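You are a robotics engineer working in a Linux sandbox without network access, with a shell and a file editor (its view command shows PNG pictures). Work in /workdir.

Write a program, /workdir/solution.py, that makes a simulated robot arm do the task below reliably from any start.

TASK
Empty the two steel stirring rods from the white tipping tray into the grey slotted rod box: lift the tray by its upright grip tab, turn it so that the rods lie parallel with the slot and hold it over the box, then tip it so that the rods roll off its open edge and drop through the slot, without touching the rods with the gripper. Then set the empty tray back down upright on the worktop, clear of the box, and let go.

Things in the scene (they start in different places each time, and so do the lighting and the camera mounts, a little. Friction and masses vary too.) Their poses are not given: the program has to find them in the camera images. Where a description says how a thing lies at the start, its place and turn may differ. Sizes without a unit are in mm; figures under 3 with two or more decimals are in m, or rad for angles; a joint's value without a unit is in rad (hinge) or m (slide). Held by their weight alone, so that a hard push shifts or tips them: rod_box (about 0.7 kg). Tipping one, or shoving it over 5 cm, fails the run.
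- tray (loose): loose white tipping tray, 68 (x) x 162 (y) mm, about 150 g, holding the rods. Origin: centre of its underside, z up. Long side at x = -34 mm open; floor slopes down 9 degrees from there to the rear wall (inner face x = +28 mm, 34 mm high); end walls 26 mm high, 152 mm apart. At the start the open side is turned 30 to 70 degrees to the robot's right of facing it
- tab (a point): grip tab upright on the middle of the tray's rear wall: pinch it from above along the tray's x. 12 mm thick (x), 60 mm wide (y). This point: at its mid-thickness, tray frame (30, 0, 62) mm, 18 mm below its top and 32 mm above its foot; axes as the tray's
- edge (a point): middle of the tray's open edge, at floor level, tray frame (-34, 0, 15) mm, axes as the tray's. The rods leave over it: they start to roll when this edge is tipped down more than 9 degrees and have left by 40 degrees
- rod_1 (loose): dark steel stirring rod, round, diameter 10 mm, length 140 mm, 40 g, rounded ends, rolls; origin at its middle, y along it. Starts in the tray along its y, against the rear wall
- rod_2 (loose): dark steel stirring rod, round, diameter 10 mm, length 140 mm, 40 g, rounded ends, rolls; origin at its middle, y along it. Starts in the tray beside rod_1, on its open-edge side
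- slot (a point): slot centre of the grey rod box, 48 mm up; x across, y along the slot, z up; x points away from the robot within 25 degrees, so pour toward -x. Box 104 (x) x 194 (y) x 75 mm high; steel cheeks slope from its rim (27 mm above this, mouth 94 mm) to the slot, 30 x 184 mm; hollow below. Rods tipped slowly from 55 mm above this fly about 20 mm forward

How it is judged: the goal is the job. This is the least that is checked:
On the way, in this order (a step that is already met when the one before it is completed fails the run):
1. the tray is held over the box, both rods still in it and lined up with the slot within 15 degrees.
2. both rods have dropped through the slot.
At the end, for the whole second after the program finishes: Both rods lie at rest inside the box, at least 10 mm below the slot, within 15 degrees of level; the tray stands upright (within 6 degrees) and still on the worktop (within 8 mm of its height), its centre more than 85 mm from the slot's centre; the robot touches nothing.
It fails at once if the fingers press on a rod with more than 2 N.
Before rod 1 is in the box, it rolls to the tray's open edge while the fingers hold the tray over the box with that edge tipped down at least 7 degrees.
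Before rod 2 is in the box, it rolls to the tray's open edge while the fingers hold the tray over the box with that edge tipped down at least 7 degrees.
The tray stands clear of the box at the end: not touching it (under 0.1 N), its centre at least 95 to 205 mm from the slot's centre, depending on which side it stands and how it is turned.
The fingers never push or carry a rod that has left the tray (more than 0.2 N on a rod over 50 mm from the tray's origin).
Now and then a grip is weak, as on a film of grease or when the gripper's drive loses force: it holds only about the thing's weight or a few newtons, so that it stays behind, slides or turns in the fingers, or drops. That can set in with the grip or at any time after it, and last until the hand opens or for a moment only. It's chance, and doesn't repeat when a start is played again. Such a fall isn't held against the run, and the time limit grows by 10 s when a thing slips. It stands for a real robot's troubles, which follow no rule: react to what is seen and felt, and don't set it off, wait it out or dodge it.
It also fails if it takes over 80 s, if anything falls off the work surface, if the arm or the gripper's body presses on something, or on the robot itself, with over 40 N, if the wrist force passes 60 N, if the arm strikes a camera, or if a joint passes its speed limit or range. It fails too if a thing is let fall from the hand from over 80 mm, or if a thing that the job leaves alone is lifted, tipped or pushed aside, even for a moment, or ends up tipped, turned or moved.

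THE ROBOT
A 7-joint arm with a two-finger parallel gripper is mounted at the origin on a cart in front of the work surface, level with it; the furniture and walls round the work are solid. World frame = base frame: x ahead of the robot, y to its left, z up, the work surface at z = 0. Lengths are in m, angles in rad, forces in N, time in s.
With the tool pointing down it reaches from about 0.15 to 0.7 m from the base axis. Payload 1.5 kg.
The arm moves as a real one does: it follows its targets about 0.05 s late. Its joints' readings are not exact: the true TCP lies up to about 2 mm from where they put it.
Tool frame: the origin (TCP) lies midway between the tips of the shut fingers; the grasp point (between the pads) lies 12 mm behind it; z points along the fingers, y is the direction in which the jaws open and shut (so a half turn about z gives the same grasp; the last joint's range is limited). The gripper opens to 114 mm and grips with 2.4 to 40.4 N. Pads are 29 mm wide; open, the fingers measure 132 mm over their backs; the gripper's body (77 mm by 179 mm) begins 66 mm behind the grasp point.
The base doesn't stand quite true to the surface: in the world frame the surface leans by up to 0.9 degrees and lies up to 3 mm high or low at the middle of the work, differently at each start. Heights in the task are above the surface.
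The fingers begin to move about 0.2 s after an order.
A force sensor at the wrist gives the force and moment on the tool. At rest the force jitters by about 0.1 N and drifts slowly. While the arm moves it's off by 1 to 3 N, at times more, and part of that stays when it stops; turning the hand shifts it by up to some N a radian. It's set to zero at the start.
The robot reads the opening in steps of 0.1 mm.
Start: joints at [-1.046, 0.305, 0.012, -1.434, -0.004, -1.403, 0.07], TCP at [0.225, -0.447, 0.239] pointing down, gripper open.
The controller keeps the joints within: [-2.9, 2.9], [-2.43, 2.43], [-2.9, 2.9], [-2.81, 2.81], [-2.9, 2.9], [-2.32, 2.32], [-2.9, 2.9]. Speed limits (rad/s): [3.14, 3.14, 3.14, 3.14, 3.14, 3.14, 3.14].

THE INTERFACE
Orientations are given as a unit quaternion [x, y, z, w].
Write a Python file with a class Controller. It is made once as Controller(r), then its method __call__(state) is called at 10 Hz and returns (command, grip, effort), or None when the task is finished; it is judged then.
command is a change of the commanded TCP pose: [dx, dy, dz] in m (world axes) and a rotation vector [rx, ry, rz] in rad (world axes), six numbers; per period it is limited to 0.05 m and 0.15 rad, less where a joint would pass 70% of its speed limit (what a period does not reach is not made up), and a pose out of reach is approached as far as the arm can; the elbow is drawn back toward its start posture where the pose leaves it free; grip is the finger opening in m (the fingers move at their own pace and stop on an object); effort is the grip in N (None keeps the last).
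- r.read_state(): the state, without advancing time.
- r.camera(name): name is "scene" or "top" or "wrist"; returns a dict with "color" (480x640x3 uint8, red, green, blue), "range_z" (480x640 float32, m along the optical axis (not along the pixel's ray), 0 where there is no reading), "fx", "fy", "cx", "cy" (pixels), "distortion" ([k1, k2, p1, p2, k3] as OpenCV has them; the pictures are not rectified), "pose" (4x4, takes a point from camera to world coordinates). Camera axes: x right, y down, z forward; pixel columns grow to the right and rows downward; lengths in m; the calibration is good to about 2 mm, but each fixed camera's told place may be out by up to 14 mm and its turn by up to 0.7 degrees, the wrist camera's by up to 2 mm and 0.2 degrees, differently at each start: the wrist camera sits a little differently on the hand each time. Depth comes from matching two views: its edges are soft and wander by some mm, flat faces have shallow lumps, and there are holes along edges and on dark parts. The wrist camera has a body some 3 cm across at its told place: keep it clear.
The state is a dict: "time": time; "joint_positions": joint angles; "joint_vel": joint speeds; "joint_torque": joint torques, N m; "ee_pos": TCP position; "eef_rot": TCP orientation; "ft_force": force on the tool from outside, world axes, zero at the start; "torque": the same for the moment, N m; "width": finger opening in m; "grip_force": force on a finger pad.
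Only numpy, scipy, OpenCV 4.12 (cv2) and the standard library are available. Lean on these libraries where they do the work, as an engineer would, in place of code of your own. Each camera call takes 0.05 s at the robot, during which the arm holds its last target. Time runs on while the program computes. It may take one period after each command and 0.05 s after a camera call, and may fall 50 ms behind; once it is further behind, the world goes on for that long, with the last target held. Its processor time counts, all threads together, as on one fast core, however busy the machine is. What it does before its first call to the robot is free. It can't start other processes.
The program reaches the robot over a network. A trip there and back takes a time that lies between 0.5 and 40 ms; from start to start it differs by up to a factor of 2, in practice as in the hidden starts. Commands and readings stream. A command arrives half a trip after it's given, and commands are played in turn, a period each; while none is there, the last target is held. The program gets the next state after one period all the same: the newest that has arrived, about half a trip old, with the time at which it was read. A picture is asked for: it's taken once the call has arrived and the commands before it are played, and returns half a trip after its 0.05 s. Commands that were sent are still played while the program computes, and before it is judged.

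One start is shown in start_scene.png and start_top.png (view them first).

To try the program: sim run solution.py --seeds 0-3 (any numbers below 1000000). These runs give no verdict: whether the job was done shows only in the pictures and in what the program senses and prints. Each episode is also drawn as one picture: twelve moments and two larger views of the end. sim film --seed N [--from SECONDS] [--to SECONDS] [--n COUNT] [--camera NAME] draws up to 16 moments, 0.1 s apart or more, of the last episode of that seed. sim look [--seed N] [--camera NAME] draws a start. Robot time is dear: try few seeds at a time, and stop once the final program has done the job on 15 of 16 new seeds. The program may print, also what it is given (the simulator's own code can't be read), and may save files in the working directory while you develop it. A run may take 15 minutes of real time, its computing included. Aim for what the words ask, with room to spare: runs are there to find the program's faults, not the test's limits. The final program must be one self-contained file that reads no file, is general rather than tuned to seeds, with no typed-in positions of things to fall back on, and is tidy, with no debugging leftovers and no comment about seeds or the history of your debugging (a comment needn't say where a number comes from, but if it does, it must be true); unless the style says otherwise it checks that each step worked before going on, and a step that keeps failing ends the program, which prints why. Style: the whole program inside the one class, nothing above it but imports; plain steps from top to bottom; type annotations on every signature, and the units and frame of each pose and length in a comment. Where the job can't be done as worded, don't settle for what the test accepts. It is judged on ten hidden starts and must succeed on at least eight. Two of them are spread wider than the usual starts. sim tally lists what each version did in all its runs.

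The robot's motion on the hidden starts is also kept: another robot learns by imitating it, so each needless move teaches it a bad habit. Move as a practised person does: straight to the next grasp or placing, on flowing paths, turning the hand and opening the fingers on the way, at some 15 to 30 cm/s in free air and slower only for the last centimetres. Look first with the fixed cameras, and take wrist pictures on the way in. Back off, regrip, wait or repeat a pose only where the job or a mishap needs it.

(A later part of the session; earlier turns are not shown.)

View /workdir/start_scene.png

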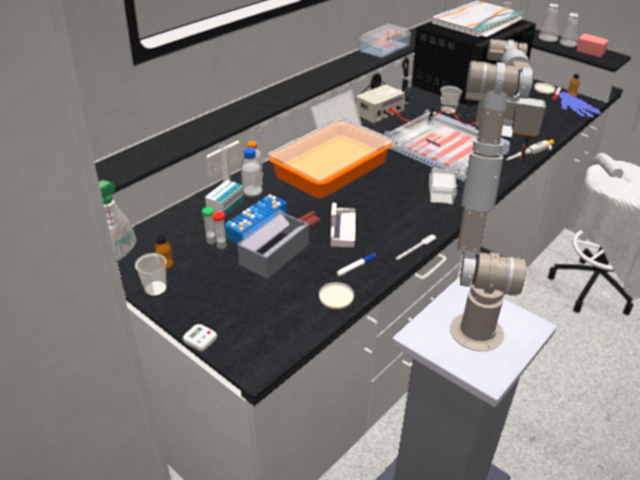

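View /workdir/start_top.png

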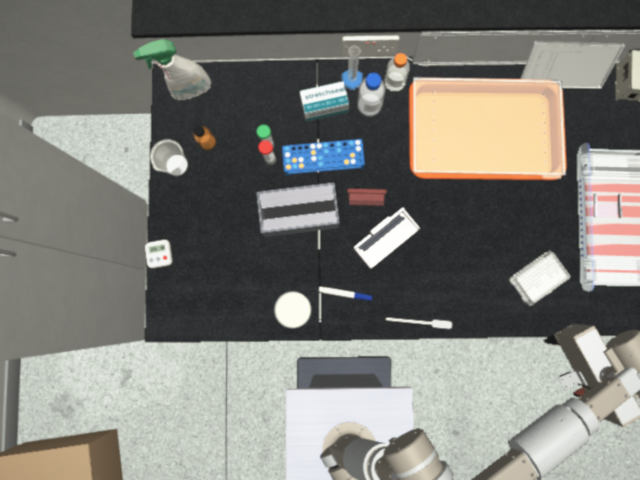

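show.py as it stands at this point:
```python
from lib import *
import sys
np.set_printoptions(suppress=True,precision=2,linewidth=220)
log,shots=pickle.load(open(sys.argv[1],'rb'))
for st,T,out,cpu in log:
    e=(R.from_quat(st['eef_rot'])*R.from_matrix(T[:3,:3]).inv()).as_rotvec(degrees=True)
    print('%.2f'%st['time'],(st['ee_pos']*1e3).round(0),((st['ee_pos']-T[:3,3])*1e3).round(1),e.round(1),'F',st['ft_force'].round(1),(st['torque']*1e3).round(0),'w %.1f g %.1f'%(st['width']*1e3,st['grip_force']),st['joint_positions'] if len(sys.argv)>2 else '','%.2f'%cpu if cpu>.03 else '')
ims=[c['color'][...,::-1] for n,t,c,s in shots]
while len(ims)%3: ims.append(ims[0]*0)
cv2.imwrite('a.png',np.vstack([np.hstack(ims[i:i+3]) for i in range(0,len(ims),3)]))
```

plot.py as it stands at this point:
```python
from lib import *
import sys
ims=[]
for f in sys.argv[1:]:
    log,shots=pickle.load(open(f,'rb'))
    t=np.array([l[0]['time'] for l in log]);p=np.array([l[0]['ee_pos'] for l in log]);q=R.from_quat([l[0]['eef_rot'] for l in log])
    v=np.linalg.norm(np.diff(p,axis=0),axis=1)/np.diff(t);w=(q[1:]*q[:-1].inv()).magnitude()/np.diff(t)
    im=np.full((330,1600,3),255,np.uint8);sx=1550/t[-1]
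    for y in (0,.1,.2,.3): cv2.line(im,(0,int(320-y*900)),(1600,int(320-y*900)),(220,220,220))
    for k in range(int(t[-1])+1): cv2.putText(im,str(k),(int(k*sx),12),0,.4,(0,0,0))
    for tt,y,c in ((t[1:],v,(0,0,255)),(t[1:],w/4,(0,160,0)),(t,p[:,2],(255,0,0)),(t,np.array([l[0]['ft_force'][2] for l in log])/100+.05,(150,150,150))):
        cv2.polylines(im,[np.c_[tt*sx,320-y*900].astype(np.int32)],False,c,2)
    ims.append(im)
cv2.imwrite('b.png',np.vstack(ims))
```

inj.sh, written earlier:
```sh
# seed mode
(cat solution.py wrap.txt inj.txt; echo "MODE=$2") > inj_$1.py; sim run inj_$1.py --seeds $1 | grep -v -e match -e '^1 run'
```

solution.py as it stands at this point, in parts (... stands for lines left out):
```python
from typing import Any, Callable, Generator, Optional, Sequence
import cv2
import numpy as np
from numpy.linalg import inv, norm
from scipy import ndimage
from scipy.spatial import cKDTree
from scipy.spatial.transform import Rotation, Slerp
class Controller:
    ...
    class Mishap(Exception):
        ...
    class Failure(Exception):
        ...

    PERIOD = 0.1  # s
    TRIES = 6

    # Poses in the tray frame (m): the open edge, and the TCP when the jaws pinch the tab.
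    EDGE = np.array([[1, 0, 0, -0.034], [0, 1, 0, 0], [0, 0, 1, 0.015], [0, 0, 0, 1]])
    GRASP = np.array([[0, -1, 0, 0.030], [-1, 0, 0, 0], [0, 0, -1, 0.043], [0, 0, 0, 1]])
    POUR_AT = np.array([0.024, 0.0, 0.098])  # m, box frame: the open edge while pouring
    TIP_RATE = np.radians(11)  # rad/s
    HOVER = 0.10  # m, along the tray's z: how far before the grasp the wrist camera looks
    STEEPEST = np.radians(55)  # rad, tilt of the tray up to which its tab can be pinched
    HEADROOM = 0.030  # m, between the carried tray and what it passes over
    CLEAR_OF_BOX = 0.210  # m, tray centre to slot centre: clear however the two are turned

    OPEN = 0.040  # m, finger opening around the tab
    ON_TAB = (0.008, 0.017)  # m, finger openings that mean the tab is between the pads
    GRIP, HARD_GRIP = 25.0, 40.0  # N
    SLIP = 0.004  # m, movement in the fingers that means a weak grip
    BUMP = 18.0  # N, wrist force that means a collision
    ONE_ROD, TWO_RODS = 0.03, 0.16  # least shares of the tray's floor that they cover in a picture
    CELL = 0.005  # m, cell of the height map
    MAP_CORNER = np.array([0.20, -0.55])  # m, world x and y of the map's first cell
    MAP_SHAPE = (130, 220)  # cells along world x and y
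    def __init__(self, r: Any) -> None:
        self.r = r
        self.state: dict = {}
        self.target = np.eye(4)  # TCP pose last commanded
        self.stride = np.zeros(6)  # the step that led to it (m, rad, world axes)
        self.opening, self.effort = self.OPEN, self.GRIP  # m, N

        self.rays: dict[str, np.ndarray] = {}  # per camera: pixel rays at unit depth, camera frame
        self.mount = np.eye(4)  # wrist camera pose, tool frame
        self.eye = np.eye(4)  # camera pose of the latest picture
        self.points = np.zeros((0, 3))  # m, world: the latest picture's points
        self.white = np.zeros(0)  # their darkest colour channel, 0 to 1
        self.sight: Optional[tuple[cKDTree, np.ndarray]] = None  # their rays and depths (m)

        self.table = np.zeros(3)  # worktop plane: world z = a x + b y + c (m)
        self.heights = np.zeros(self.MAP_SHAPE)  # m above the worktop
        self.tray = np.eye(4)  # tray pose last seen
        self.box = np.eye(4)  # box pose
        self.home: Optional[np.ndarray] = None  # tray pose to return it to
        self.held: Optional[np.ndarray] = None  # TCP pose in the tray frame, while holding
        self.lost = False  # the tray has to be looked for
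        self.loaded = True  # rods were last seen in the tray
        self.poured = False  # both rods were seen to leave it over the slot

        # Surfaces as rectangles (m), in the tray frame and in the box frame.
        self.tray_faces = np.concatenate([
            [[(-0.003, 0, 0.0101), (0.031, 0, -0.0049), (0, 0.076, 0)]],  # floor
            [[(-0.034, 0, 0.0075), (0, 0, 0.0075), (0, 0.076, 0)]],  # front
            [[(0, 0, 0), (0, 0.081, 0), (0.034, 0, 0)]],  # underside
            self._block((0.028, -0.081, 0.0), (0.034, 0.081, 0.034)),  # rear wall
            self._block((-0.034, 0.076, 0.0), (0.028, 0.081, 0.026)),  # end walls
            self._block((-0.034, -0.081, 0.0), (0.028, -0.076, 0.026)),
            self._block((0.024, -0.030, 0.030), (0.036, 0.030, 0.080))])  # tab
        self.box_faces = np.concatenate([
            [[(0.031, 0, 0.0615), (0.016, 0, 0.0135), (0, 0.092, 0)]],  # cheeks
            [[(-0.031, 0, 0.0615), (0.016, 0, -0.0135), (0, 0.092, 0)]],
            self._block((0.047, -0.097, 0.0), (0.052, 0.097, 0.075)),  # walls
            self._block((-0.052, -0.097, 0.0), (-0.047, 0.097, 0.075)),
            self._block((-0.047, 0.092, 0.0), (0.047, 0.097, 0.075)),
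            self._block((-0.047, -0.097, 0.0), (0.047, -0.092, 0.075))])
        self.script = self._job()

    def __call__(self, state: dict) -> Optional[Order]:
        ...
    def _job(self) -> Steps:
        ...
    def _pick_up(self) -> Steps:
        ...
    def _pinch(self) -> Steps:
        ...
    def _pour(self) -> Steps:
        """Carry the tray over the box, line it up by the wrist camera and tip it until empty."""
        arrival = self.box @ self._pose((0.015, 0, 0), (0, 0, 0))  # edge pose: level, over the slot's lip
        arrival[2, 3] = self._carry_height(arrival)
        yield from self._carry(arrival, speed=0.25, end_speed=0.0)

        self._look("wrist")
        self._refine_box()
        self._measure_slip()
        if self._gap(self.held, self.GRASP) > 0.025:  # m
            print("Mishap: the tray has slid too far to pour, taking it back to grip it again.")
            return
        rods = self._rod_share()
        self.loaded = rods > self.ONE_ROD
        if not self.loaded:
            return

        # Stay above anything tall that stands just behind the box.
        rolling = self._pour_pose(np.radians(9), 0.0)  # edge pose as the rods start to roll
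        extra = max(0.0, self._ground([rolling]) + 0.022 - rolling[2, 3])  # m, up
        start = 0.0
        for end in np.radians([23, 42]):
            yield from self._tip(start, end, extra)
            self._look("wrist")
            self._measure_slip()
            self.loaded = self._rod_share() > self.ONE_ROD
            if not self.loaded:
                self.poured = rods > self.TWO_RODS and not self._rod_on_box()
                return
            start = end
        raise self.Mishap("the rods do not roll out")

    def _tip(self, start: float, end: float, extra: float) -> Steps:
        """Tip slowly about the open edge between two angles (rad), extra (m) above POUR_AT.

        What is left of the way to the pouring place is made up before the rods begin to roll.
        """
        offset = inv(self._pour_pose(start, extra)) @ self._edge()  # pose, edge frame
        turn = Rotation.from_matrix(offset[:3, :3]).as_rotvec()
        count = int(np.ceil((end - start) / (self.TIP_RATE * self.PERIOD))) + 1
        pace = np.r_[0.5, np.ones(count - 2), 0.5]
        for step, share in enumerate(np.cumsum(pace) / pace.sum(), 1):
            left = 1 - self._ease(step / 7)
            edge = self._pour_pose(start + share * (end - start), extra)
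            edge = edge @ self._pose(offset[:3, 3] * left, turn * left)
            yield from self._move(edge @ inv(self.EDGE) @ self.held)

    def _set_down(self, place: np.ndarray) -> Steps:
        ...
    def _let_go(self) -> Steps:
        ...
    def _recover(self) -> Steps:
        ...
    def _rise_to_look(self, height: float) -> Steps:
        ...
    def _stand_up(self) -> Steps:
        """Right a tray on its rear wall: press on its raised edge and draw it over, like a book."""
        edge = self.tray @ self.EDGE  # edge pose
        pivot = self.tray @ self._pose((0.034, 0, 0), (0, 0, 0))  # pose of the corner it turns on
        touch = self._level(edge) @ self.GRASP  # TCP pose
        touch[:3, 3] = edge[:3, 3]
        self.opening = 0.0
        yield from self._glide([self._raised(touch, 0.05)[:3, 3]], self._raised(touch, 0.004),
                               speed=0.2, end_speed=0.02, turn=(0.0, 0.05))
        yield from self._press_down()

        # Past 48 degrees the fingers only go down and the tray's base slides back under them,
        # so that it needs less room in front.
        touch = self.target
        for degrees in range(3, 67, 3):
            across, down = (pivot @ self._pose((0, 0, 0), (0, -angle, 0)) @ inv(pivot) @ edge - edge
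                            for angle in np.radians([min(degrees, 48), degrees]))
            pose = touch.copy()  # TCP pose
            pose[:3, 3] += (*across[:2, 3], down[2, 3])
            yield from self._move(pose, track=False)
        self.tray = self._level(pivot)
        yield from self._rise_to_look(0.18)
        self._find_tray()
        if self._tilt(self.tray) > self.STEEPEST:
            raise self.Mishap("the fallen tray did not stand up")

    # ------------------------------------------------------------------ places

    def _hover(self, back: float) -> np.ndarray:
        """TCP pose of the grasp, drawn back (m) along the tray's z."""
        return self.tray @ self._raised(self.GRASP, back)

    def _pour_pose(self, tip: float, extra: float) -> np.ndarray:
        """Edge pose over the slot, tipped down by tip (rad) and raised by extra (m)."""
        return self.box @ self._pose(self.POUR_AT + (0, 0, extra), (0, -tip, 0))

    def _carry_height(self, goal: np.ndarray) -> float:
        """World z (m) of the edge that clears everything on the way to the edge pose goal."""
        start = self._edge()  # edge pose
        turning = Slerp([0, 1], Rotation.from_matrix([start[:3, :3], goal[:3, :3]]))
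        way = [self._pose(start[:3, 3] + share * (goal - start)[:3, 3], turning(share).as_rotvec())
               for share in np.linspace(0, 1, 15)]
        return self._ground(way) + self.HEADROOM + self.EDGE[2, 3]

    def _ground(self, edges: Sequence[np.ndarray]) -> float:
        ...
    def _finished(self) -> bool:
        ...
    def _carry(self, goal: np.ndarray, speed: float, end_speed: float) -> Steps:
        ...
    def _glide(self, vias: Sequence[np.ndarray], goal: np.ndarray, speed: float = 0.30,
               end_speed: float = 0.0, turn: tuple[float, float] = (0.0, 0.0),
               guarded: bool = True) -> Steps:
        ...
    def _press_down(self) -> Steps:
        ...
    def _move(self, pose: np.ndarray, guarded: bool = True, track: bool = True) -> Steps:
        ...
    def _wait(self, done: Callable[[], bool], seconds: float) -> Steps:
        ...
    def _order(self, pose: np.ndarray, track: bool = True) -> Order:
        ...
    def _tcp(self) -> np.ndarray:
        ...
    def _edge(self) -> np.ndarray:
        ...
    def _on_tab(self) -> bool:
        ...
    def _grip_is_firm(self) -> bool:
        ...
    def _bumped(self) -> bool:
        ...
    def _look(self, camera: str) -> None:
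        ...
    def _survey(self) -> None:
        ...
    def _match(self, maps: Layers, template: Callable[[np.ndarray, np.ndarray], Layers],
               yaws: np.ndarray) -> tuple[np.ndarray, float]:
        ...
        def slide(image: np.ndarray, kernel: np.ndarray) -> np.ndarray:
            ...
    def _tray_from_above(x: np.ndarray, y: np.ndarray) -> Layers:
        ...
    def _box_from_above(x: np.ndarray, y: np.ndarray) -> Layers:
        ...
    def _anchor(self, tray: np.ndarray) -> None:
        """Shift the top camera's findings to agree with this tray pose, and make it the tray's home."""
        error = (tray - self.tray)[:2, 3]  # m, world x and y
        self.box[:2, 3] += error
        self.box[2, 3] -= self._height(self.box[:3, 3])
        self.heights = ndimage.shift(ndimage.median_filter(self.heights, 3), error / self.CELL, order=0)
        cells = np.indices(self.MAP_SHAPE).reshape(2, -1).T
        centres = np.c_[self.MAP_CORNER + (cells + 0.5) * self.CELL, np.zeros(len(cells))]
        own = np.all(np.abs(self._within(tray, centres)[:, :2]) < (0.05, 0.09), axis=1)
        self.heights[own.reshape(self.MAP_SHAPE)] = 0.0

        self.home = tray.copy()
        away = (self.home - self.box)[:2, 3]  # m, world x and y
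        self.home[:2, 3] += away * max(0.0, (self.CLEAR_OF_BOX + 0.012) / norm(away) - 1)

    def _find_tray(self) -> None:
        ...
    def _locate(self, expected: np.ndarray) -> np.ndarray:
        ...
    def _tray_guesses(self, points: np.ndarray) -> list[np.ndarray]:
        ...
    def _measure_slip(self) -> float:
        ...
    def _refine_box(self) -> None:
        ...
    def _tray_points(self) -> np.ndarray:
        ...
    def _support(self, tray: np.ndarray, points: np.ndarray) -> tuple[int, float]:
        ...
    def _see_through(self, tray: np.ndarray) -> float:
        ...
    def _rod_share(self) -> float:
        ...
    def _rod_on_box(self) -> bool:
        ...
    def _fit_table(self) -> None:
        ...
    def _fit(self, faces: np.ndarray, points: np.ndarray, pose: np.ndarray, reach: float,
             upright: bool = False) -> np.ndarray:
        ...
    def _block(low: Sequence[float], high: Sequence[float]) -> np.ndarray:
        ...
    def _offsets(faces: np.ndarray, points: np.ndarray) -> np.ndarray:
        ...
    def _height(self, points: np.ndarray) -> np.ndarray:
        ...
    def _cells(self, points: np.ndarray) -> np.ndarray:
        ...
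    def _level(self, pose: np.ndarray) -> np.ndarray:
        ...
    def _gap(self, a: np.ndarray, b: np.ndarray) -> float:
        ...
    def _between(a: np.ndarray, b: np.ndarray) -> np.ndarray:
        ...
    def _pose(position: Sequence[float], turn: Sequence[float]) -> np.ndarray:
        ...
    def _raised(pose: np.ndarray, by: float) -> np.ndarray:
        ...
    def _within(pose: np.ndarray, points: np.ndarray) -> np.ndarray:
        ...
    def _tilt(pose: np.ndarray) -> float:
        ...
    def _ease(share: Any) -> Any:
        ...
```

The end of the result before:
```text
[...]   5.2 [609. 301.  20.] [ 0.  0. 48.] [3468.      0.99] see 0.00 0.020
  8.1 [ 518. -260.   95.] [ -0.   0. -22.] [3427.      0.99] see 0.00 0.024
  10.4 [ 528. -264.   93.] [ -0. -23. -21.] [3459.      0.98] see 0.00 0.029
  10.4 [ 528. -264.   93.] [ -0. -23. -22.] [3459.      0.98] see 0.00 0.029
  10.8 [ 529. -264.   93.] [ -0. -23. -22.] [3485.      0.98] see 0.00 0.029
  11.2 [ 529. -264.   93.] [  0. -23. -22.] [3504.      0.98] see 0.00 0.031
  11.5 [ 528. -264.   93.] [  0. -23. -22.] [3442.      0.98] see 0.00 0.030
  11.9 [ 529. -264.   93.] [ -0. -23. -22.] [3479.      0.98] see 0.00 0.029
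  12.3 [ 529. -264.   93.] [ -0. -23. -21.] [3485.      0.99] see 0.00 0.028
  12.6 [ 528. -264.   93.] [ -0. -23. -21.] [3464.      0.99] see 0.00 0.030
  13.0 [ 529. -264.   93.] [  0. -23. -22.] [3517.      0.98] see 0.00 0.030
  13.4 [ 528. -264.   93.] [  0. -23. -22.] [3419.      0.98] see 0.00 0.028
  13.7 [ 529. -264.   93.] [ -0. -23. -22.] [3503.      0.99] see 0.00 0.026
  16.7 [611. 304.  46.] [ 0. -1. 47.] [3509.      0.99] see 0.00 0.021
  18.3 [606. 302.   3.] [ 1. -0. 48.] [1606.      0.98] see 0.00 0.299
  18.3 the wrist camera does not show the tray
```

```bash
cd /workdir; sed -i 's/        self.tray = self._level(pivot)$/        self.tray = self._level(pivot) @ self._pose((-0.02, 0, 0), (0, 0, 0))  # expected tray pose/' solution.py; bash inj.sh 19 "('tip',19,'open',4)" | sed -n '1,2p;9,30p'; bash inj.sh 20 "('back',3,'open',3)" | sed -n '1,2p;10,30p'; sim film --seed 19 --from 10 --to 16.5 --n 12 --camera wrist; cp $(ls -t pics/part* | head -1) a.png; sim tally | tail -3
```

View /workdir/a.png

```text
seed 19: ran (27.17 s, 0.76 s of it while the program computed)
  peaks (forces smoothed over 0.04 s; joint_speed as a share of its limit): {'wrist_N': 12.33, 'joint_speed': 0.54}
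    7.9 slip 0.9 [2.6 0.  1.5] [-0.  -0.5  0.1] [3.48e+03 9.90e-01] g 40 z 14
    10.2 box [509.7 140.2   0.9] [  0.    0.  -20.9] moved [ 5.  -5.6 -0.1] [ 0.   0.  -1.1]
    10.2 slip 0.5 [1.8 0.2 1.6] [-0.1 -0.2  0.4] [3.442e+03 9.900e-01] g 40 z 102
       rods 0.239
    12.0 INJECT ('tip', 19, 'open', 4)
    12.4 slip 19.0 [ -5.3   1.2 -13.8] [0.6 5.  0.9] [3.077e+03 9.800e-01] g 1 z 81
       rods 0.000
    Mishap: the fingers lost their hold on the tray.
    14.3 find [582. 114.  36.] [-10.3  87.3 -31.9] [926.     0.98] loaded False h 34.7
    19.3 find [564.8 116.3   1.4] [  0.3   0.1 -21.7] [1.095e+03 9.300e-01] loaded False h 0.1
    20.1 find [565.2 117.    1.3] [  0.4  -0.2 -21.1] [1.208e+03 9.400e-01] loaded False h 0.1
    21.7 slip 1.0 [0.3 1.5 0.5] [ 0.3 -0.1  0.7] [2.588e+03 9.200e-01] g 40 z 17
    23.9 slip 0.2 [0.8 1.3 0.3] [0.3 0.  0.8] [3.312e+03 9.800e-01] g 40 z 45
    25.7 find [ 571.1 -183.4   -0.9] [-0.  -0.7 49.4] [1.61e+03 9.70e-01] loaded False h -0.2
    Done: the rods are poured and the tray is back on the worktop.
    weak [(3.5, 4.7), (3.7, 9.5), (3.8, 7.7), (3.9, 7.7), (4.1, 7.7), (4.2, 7.7)] 18
    log data/r_247183.pkl t=25.7
seed 19 drawn, picture: /workdir/pics/film_48_19.png
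seed 20: ran (24.67 s, 1.15 s of it while the program computed)
  peaks (forces smoothed over 0.04 s; joint_speed as a share of its limit): {'wrist_N': 11.17, 'joint_speed': 0.59}
       rods 0.000
    8.8 INJECT ('back', 3, 'open', 3)
    Mishap: the fingers lost their hold on the tray.
    Mishap: the tab is not between the fingers.
    11.4 find [570.  120.2  37. ] [-28.1  86.8 -24.8] [884.     0.98] loaded False h 33.2
    16.5 find [549.  119.2   2.2] [-0.3 -0.  -1.6] [1.147e+03 9.100e-01] loaded False h -1.4
    17.2 find [549.5 118.7   2.3] [-0.4 -0.5 -1.7] [1.28e+03 9.20e-01] loaded False h -1.4
    18.9 slip 0.4 [-0.5  0.8  0.7] [0.1 0.2 1. ] [3.023e+03 9.400e-01] g 40 z 18
    21.4 slip 0.3 [-0.1  1.3  0.7] [0.1 0.1 0.5] [3.467e+03 9.800e-01] g 40 z 50
    23.2 find [ 457.1 -313.8    5.3] [-0.4  0.  43.8] [1.648e+03 9.800e-01] loaded False h -0.1
    Done: the rods are poured and the tray is back on the worktop.
    weak [(3.0, 0.5), (9.2, 0.2)] 2
    log data/r_247014.pkl t=23.2
seed 20 drawn, picture: /workdir/pics/film_49_20.png
picture: /workdir/pics/part_7_19.png
version 28, inj_19.py: 1 runs, on seeds 19; peak wrist force 12 N, highest fall 62 mm, largest shift of a thing to be left alone 6 mm
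version 29, inj_20.py: 1 runs, on seeds 20; peak wrist force 11 N, highest fall 70 mm, largest shift of a thing to be left alone 1 mm
The program as it stands hasn't run.
```

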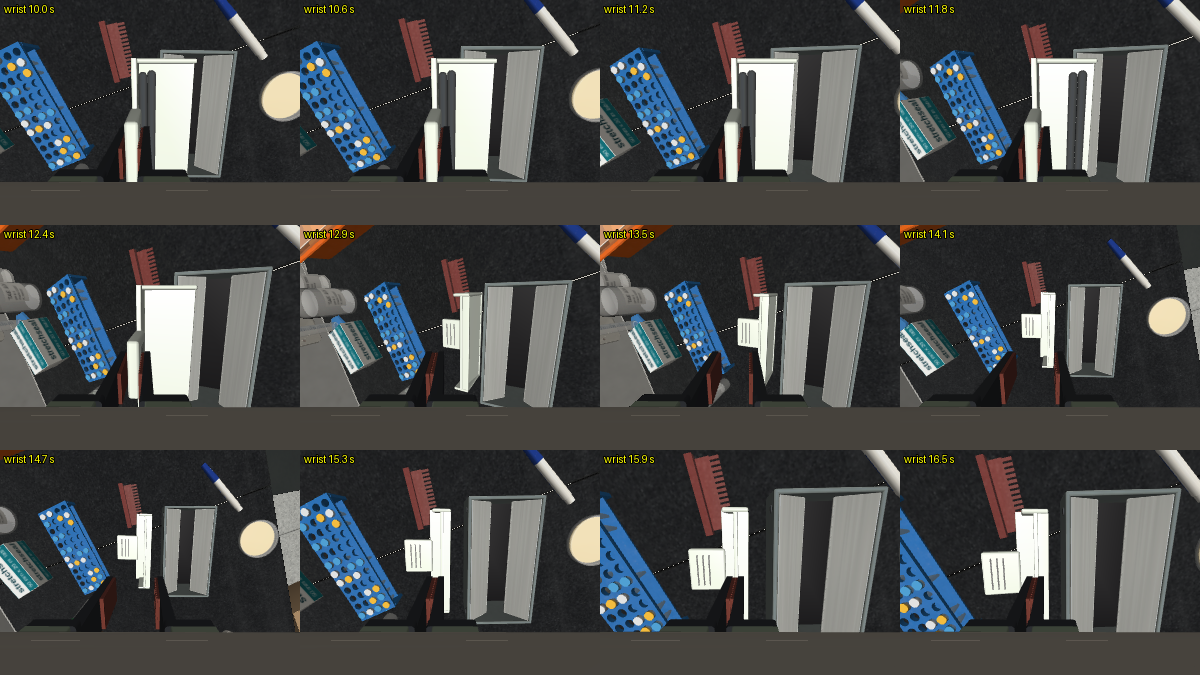

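```bash
cd /workdir; awk 'length>110{print FNR": "length}' solution.py; python3 -m pyflakes solution.py 2>/dev/null; sim run solution.py --seeds 200-207 | grep -v -e drawn -e printed
```

```text
seed 200: ran (14.72 s, 0.22 s of it while the program computed)
  peaks (forces smoothed over 0.04 s; joint_speed as a share of its limit): {'wrist_N': 5.01, 'joint_speed': 0.25}
    Done: the rods are poured and the tray is back on the worktop.
seed 201: ran (15.81 s, 0.21 s of it while the program computed)
  peaks (forces smoothed over 0.04 s; joint_speed as a share of its limit): {'wrist_N': 7.25, 'joint_speed': 0.21}
    Done: the rods are poured and the tray is back on the worktop.
seed 202: ran (15.43 s, 0.25 s of it while the program computed)
  peaks (forces smoothed over 0.04 s; joint_speed as a share of its limit): {'wrist_N': 6.55, 'joint_speed': 0.24}
    Done: the rods are poured and the tray is back on the worktop.
seed 203: ran (13.52 s, 0.22 s of it while the program computed)
  peaks (forces smoothed over 0.04 s; joint_speed as a share of its limit): {'wrist_N': 5.64, 'joint_speed': 0.25}
    Done: the rods are poured and the tray is back on the worktop.
seed 204: ran (13.62 s, 0.2 s of it while the program computed)
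  peaks (forces smoothed over 0.04 s; joint_speed as a share of its limit): {'wrist_N': 4.48, 'joint_speed': 0.26}
    Done: the rods are poured and the tray is back on the worktop.
seed 205: ran (16.12 s, 0.22 s of it while the program computed)
  peaks (forces smoothed over 0.04 s; joint_speed as a share of its limit): {'wrist_N': 6.77, 'joint_speed': 0.23}
    Done: the rods are poured and the tray is back on the worktop.
seed 206: ran (15.22 s, 0.23 s of it while the program computed)
  peaks (forces smoothed over 0.04 s; joint_speed as a share of its limit): {'wrist_N': 6.47, 'joint_speed': 0.27}
    Done: the rods are poured and the tray is back on the worktop.
seed 207: ran (13.88 s, 0.2 s of it while the program computed)
  peaks (forces smoothed over 0.04 s; joint_speed as a share of its limit): {'wrist_N': 7.69, 'joint_speed': 0.21}
    Done: the rods are poured and the tray is back on the worktop.
8 run
```

```bash
cd /workdir; sim run solution.py --seeds 208-215 | grep -v -e drawn -e printed; sim tally | tail -3; python3 -c "
import cv2,glob,numpy as np
ims=[]
for k in range(200,216):
    im=cv2.imread(glob.glob('pics/film_*_%d.png'%k)[0])[675:,600:][90:320,130:520].copy();cv2.putText(im,str(k),(4,16),0,.6,(0,255,255));ims.append(cv2.resize(im,None,fx=1.25,fy=1.25))
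cv2.imwrite('a.png',np.vstack([np.hstack(ims[i:i+4]) for i in range(0,16,4)]))"; cp pics/film_*_211.png b.png
```

View /workdir/a.png

View /workdir/b.png

```text
seed 208: ran (15.67 s, 0.2 s of it while the program computed)
  peaks (forces smoothed over 0.04 s; joint_speed as a share of its limit): {'wrist_N': 7.13, 'joint_speed': 0.28}
    Done: the rods are poured and the tray is back on the worktop.
seed 209: ran (14.19 s, 0.19 s of it while the program computed)
  peaks (forces smoothed over 0.04 s; joint_speed as a share of its limit): {'wrist_N': 6.56, 'joint_speed': 0.52}
    Done: the rods are poured and the tray is back on the worktop.
seed 210: ran (13.81 s, 0.19 s of it while the program computed)
  peaks (forces smoothed over 0.04 s; joint_speed as a share of its limit): {'wrist_N': 4.71, 'joint_speed': 0.5}
    Done: the rods are poured and the tray is back on the worktop.
seed 211: ran (15.06 s, 0.19 s of it while the program computed)
  peaks (forces smoothed over 0.04 s; joint_speed as a share of its limit): {'wrist_N': 4.63, 'joint_speed': 0.28}
    Done: the rods are poured and the tray is back on the worktop.
seed 212: ran (12.89 s, 0.2 s of it while the program computed)
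  peaks (forces smoothed over 0.04 s; joint_speed as a share of its limit): {'wrist_N': 4.65, 'joint_speed': 0.49}
    Done: the rods are poured and the tray is back on the worktop.
seed 213: ran (14.87 s, 0.21 s of it while the program computed)
  peaks (forces smoothed over 0.04 s; joint_speed as a share of its limit): {'wrist_N': 5.3, 'joint_speed': 0.36}
    Done: the rods are poured and the tray is back on the worktop.
seed 214: ran (14.29 s, 0.22 s of it while the program computed)
  peaks (forces smoothed over 0.04 s; joint_speed as a share of its limit): {'wrist_N': 6.47, 'joint_speed': 0.38}
    Done: the rods are poured and the tray is back on the worktop.
seed 215: ran (14.63 s, 0.23 s of it while the program computed)
  peaks (forces smoothed over 0.04 s; joint_speed as a share of its limit): {'wrist_N': 5.57, 'joint_speed': 0.22}
    Done: the rods are poured and the tray is back on the worktop.
8 run
version 28, inj_19.py: 1 runs, on seeds 19; peak wrist force 12 N, highest fall 62 mm, largest shift of a thing to be left alone 6 mm
version 29, inj_20.py: 1 runs, on seeds 20; peak wrist force 11 N, highest fall 70 mm, largest shift of a thing to be left alone 1 mm
version 30, solution.py as it stands: 16 runs, on seeds 200-215; peak wrist force 8 N, highest fall 79 mm, largest shift of a thing to be left alone 0 mm
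```

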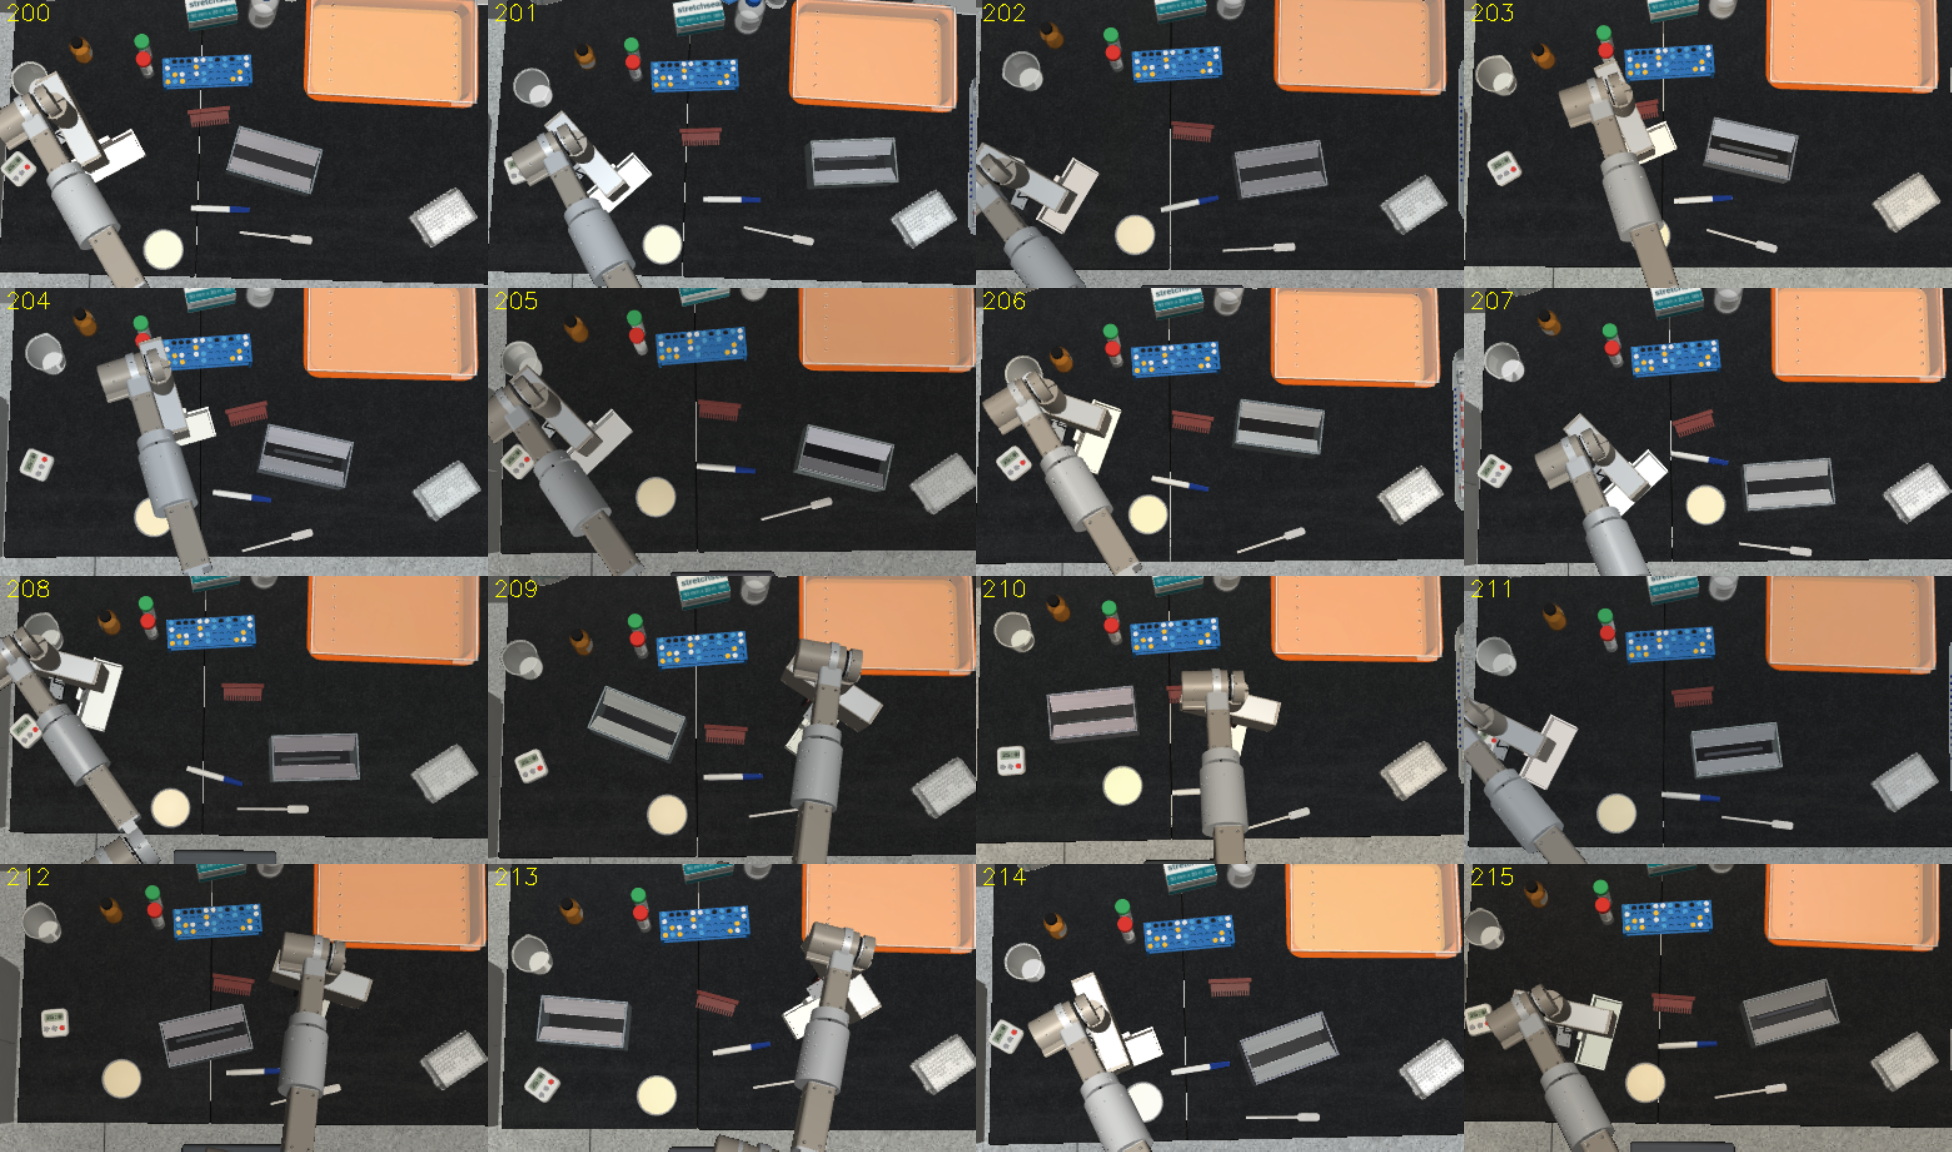

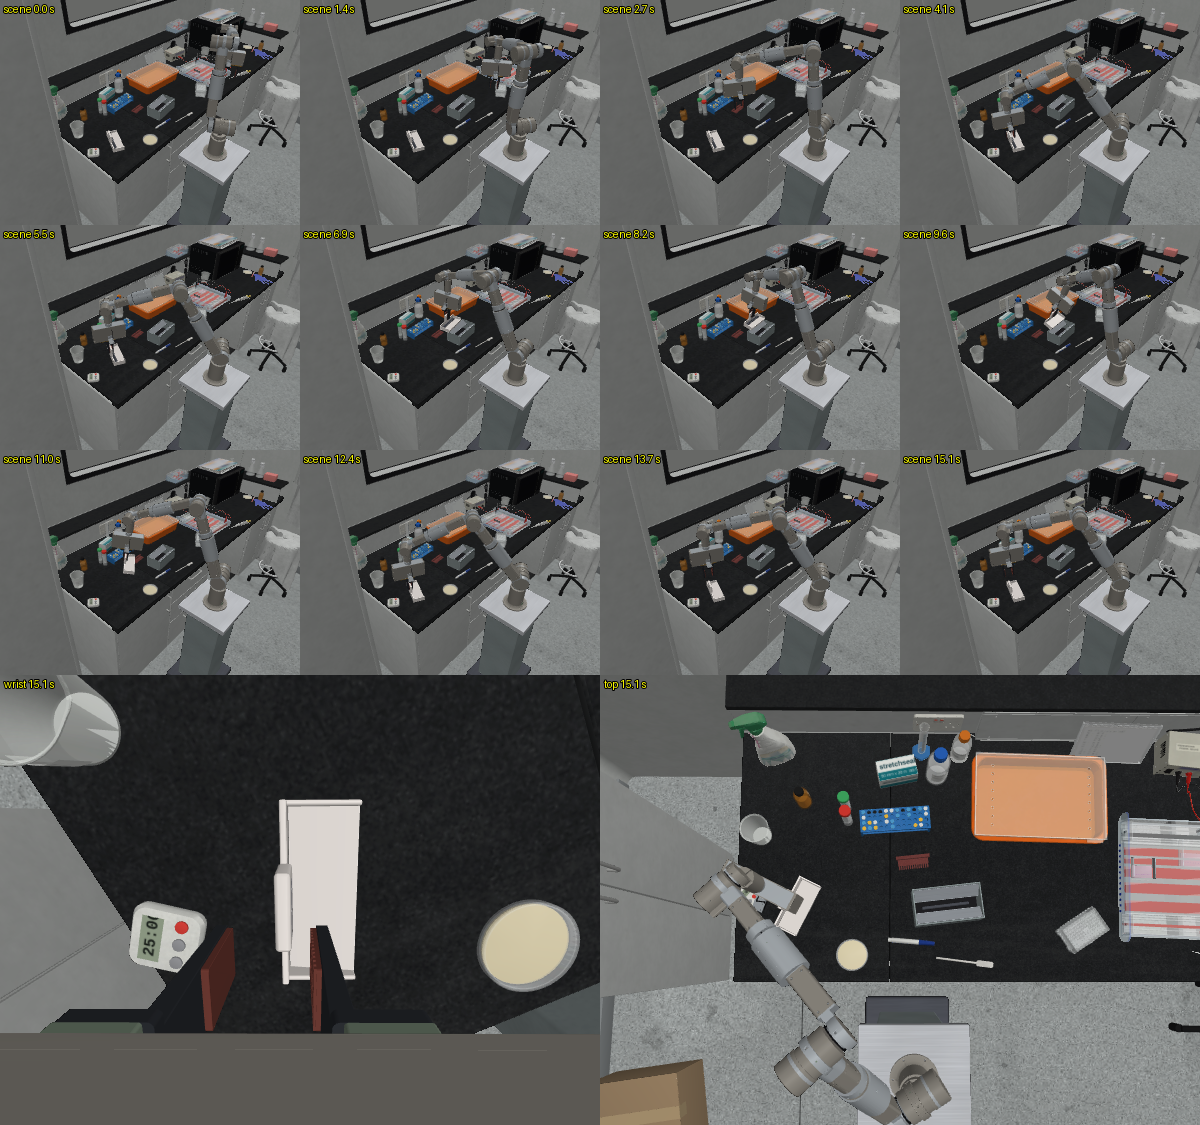

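```bash
cd /workdir; sim tally
```

```text
versions 1-18: 35 runs
version 19, solution.py: 4 runs, on seeds 100-103; peak wrist force 9 N, highest fall 68 mm, largest shift of a thing to be left alone 0 mm
version 20, inj_19.py: 1 runs, on seeds 19; peak wrist force 9 N, highest fall 57 mm, largest shift of a thing to be left alone 1 mm
version 21, inj_20.py: 1 runs, on seeds 20; peak wrist force 12 N, highest fall 66 mm, largest shift of a thing to be left alone 4 mm
version 22, inj_21.py: 1 runs, on seeds 21; peak wrist force 6 N, highest fall 76 mm, largest shift of a thing to be left alone 0 mm
version 23, inj_22.py: 1 runs, on seeds 22; peak wrist force 6 N, highest fall 62 mm, largest shift of a thing to be left alone 0 mm
version 24, inj_19.py: 1 runs, on seeds 19; peak wrist force 12 N, highest fall 56 mm, largest shift of a thing to be left alone 52 mm
version 25, inj_20.py: 1 runs, on seeds 20; peak wrist force 16 N, highest fall 61 mm, largest shift of a thing to be left alone 38 mm
version 26, inj_19.py: 1 runs, on seeds 19; peak wrist force 68 N, highest fall 66 mm, largest shift of a thing to be left alone 20 mm
version 27, inj_20.py: 1 runs, on seeds 20; peak wrist force 19 N, highest fall 66 mm, largest shift of a thing to be left alone 21 mm
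version 28, inj_19.py: 1 runs, on seeds 19; peak wrist force 12 N, highest fall 62 mm, largest shift of a thing to be left alone 6 mm
version 29, inj_20.py: 1 runs, on seeds 20; peak wrist force 11 N, highest fall 70 mm, largest shift of a thing to be left alone 1 mm
version 30, solution.py as it stands: 16 runs, on seeds 200-215; peak wrist force 8 N, highest fall 79 mm, largest shift of a thing to be left alone 0 mm
```

```bash
cd /workdir; (cat solution.py; printf '\nclass Controller(Controller):\n    def _tip(s,a,b,e):\n        yield from super()._tip(0.0,0.05,e)\n        s.ONE_ROD=9\n') > nopour.py; (cat solution.py; printf '\nController.POUR_AT=np.array([0.028,0,0.123])\n') > high.py; sim run nopour.py --seeds 212 | head -5; sim run high.py --seeds 212 | head -5; sim tally | tail -3
```

```text
seed 212: ran (11.21 s, 0.22 s of it while the program computed)
  peaks (forces smoothed over 0.04 s; joint_speed as a share of its limit): {'wrist_N': 4.82, 'joint_speed': 0.47}
  printed:
    Done: the rods are poured and the tray is back on the worktop.
seed 212 drawn, picture: /workdir/pics/film_66_212.png
seed 212: ran (12.69 s, 0.2 s of it while the program computed)
  peaks (forces smoothed over 0.04 s; joint_speed as a share of its limit): {'wrist_N': 4.65, 'joint_speed': 0.5}
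  printed:
    Done: the rods are poured and the tray is back on the worktop.
seed 212 drawn, picture: /workdir/pics/film_67_212.png
version 30, solution.py as it stands: 16 runs, on seeds 200-215; peak wrist force 8 N, highest fall 79 mm, largest shift of a thing to be left alone 0 mm
version 31, nopour.py: 1 runs, on seeds 212; peak wrist force 5 N, highest fall 2 mm, largest shift of a thing to be left alone 0 mm
version 32, high.py: 1 runs, on seeds 212; peak wrist force 5 N, highest fall 85 mm, largest shift of a thing to be left alone 0 mm
```

```bash
cd /workdir; cp solution.py v30.py; python3 - <<'E'
s=open('solution.py').read()
def rep(a,b):
    global s
    assert s.count(a)==1,a
    s=s.replace(a,b)
rep("    POUR_AT = np.array([0.024, 0.0, 0.098])  # m, box frame: the open edge while pouring\n",
"    THROW = 0.022  # m, box x of the open edge while pouring: about as far as the rods fly\n    SKIM = 0.007  # m, between the tipping tray's underside and the box's rim\n")
rep("        self.box = np.eye(4)  # box pose\n","        self.box = np.eye(4)  # box pose\n        self.ledges = np.array([[0.047, 0.075]])  # m, box x and z: the rim, and taller things behind it\n")
a=s.index("        # Stay above anything tall"); b=s.index("        start = 0.0\n")
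s=s[:a]+s[b:]
rep("        start = 0.0\n","        start = 0.0  # rad\n")
rep("self._tip(start, end, extra)","self._tip(start, end)")
rep("def _tip(self, start: float, end: float, extra: float)","def _tip(self, start: float, end: float)")
rep("between two angles (rad), extra (m) above POUR_AT.","between two angles (rad).")
rep("self._pour_pose(start, extra)","self._pour_pose(start)")
rep("(end - start), extra)","(end - start))")
a=s.index("    def _pour_pose"); b=s.index("    def _carry_height")
s=s[:a]+'''    def _pour_pose(self, tip: float) -> np.ndarray:
        """Edge pose over the slot, tipped down by tip (rad) and as low as the ledges allow."""
        x, z = self.ledges.T  # m, box frame
        slope = min(tip, np.radians(25))  # any lower and the tray's front would near the cheek
        heights = z + (self.EDGE[2, 3] + self.SKIM - (x - self.THROW) * np.sin(slope)) / np.cos(slope)
        return self.box @ self._pose((self.THROW, 0, heights.max()), (0, -tip, 0))

'''+s[b:]
rep('''        self.heights[own.reshape(self.MAP_SHAPE)] = 0.0
''','''        self.heights[own.reshape(self.MAP_SHAPE)] = 0.0
        x, y, _ = self._within(self.box, centres).T  # m, box frame
        z = self.heights.ravel()
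        behind = (x > 0.060) & (x < 0.100) & (np.abs(y) < 0.090) & (z > 0.080)
        self.ledges = np.vstack([self.ledges, np.c_[x - self.CELL, z][behind]])
''')
rep("self.CELL, np.zeros(len(cells))]\n","self.CELL, np.zeros(len(cells))]  # m, world\n")
open('solution.py','w').write(s)
E
awk 'length>110{print FNR": "length}' solution.py; rm -f data/r_* pics/part*; cat solution.py wrap.txt > dev.py; sed -i "s/print('weak',/print('ledges',len(s.ledges),[round(1e3*(s._pour_pose(a)-s.box)[2,3]) for a in (0,.16,.3,.4)]); print('weak',/" dev.py; for k in 2 5 15; do sim run dev.py --seeds $k | grep -e ran -e peaks -e box -e ledges -e Done -e Mis -e slip; done; sim tally | tail -2; for f in data/r_*; do python3 show.py $f >/dev/null; done; python3 plot.py data/r_*
```

View /workdir/b.png

```text
seed 2: ran (19.53 s, 0.26 s of it while the program computed)
  peaks (forces smoothed over 0.04 s; joint_speed as a share of its limit): {'wrist_N': 8.96, 'joint_speed': 0.24}
    5.0 slip 16.8 [  0.6   1.1 -16.1] [ 0.3 -0.1  0.6] [3.052e+03 9.900e-01] g 11 z 2
    Mishap: the grip is weak, setting the tray down to grip it again.
    9.0 slip 0.6 [0.8 0.2 2.4] [ 0.1 -0.2  0.6] [3.463e+03 9.900e-01] g 40 z 20
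    11.6 box [ 599.4 -136.4   -2. ] [  0.    0.  -19.4] moved [ 0.7  5.  -0.8] [0. 0. 0.]
    11.6 slip 0.2 [0.5 0.2 2.3] [ 0.2 -0.   0.8] [3.433e+03 9.900e-01] g 40 z 102
    13.9 slip 0.5 [-0.3  0.   2.4] [0.2 0.3 0.2] [3.438e+03 9.800e-01] g 40 z 86
    16.2 slip 0.3 [-0.9  0.2  2.5] [0.2 0.2 0.4] [3.388e+03 9.900e-01] g 40 z 45
    Done: the rods are poured and the tray is back on the worktop.
    ledges 1 [97, 93, 90, 88]
seed 5: ran (13.52 s, 0.27 s of it while the program computed)
  peaks (forces smoothed over 0.04 s; joint_speed as a share of its limit): {'wrist_N': 8.72, 'joint_speed': 0.47}
    4.0 slip 1.4 [0.1 0.3 2.2] [-0.1 -0.1  0.6] [3.323e+03 9.900e-01] g 25 z 16
    6.1 box [588.3 207.3   1.2] [  0.    0.  -10.7] moved [-1.6 -7.2 -0.1] [ 0.   0.  -0.2]
    6.1 slip 1.0 [ 0.8 -0.5  2. ] [-0.3 -0.3  0. ] [3.263e+03 9.900e-01] g 25 z 100
    8.4 slip 1.3 [-0.8  0.4  2.3] [-0.   0.1  0.9] [3.258e+03 9.700e-01] g 25 z 88
    10.2 slip 0.2 [-1.5  0.2  2.5] [0.  0.3 1.1] [3.255e+03 9.800e-01] g 25 z 41
    Done: the rods are poured and the tray is back on the worktop.
    ledges 1 [97, 93, 90, 88]
seed 15: ran (16.25 s, 0.28 s of it while the program computed)
  peaks (forces smoothed over 0.04 s; joint_speed as a share of its limit): {'wrist_N': 5.55, 'joint_speed': 0.32}
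    5.3 slip 0.2 [ 2.7 -2.4  2.4] [-0.1 -0.  -0. ] [3.514e+03 9.900e-01] g 25 z 20
    8.1 box [ 473.2 -240.9   -4.2] [  0.    0.  -21.9] moved [ 0.9  5.5 -0.3] [ 0.   0.  -0.2]
    8.1 slip 0.5 [ 2.8 -2.2  2.6] [-0.  -0.2  0.5] [3.464e+03 9.900e-01] g 25 z 95
    10.4 slip 0.2 [ 1.9 -2.2  2.7] [-0.1 -0.   0.3] [3.56e+03 9.80e-01] g 25 z 83
    13.1 slip 0.3 [ 1.7 -2.4  2.6] [-0.   0.1  0.6] [3.519e+03 9.900e-01] g 25 z 47
    Done: the rods are poured and the tray is back on the worktop.
    ledges 1 [97, 93, 90, 88]
version 33, dev.py: 3 runs, on seeds 2,5,15; peak wrist force 9 N, highest fall 61 mm, largest shift of a thing to be left alone 0 mm
The program as it stands hasn't run.
```

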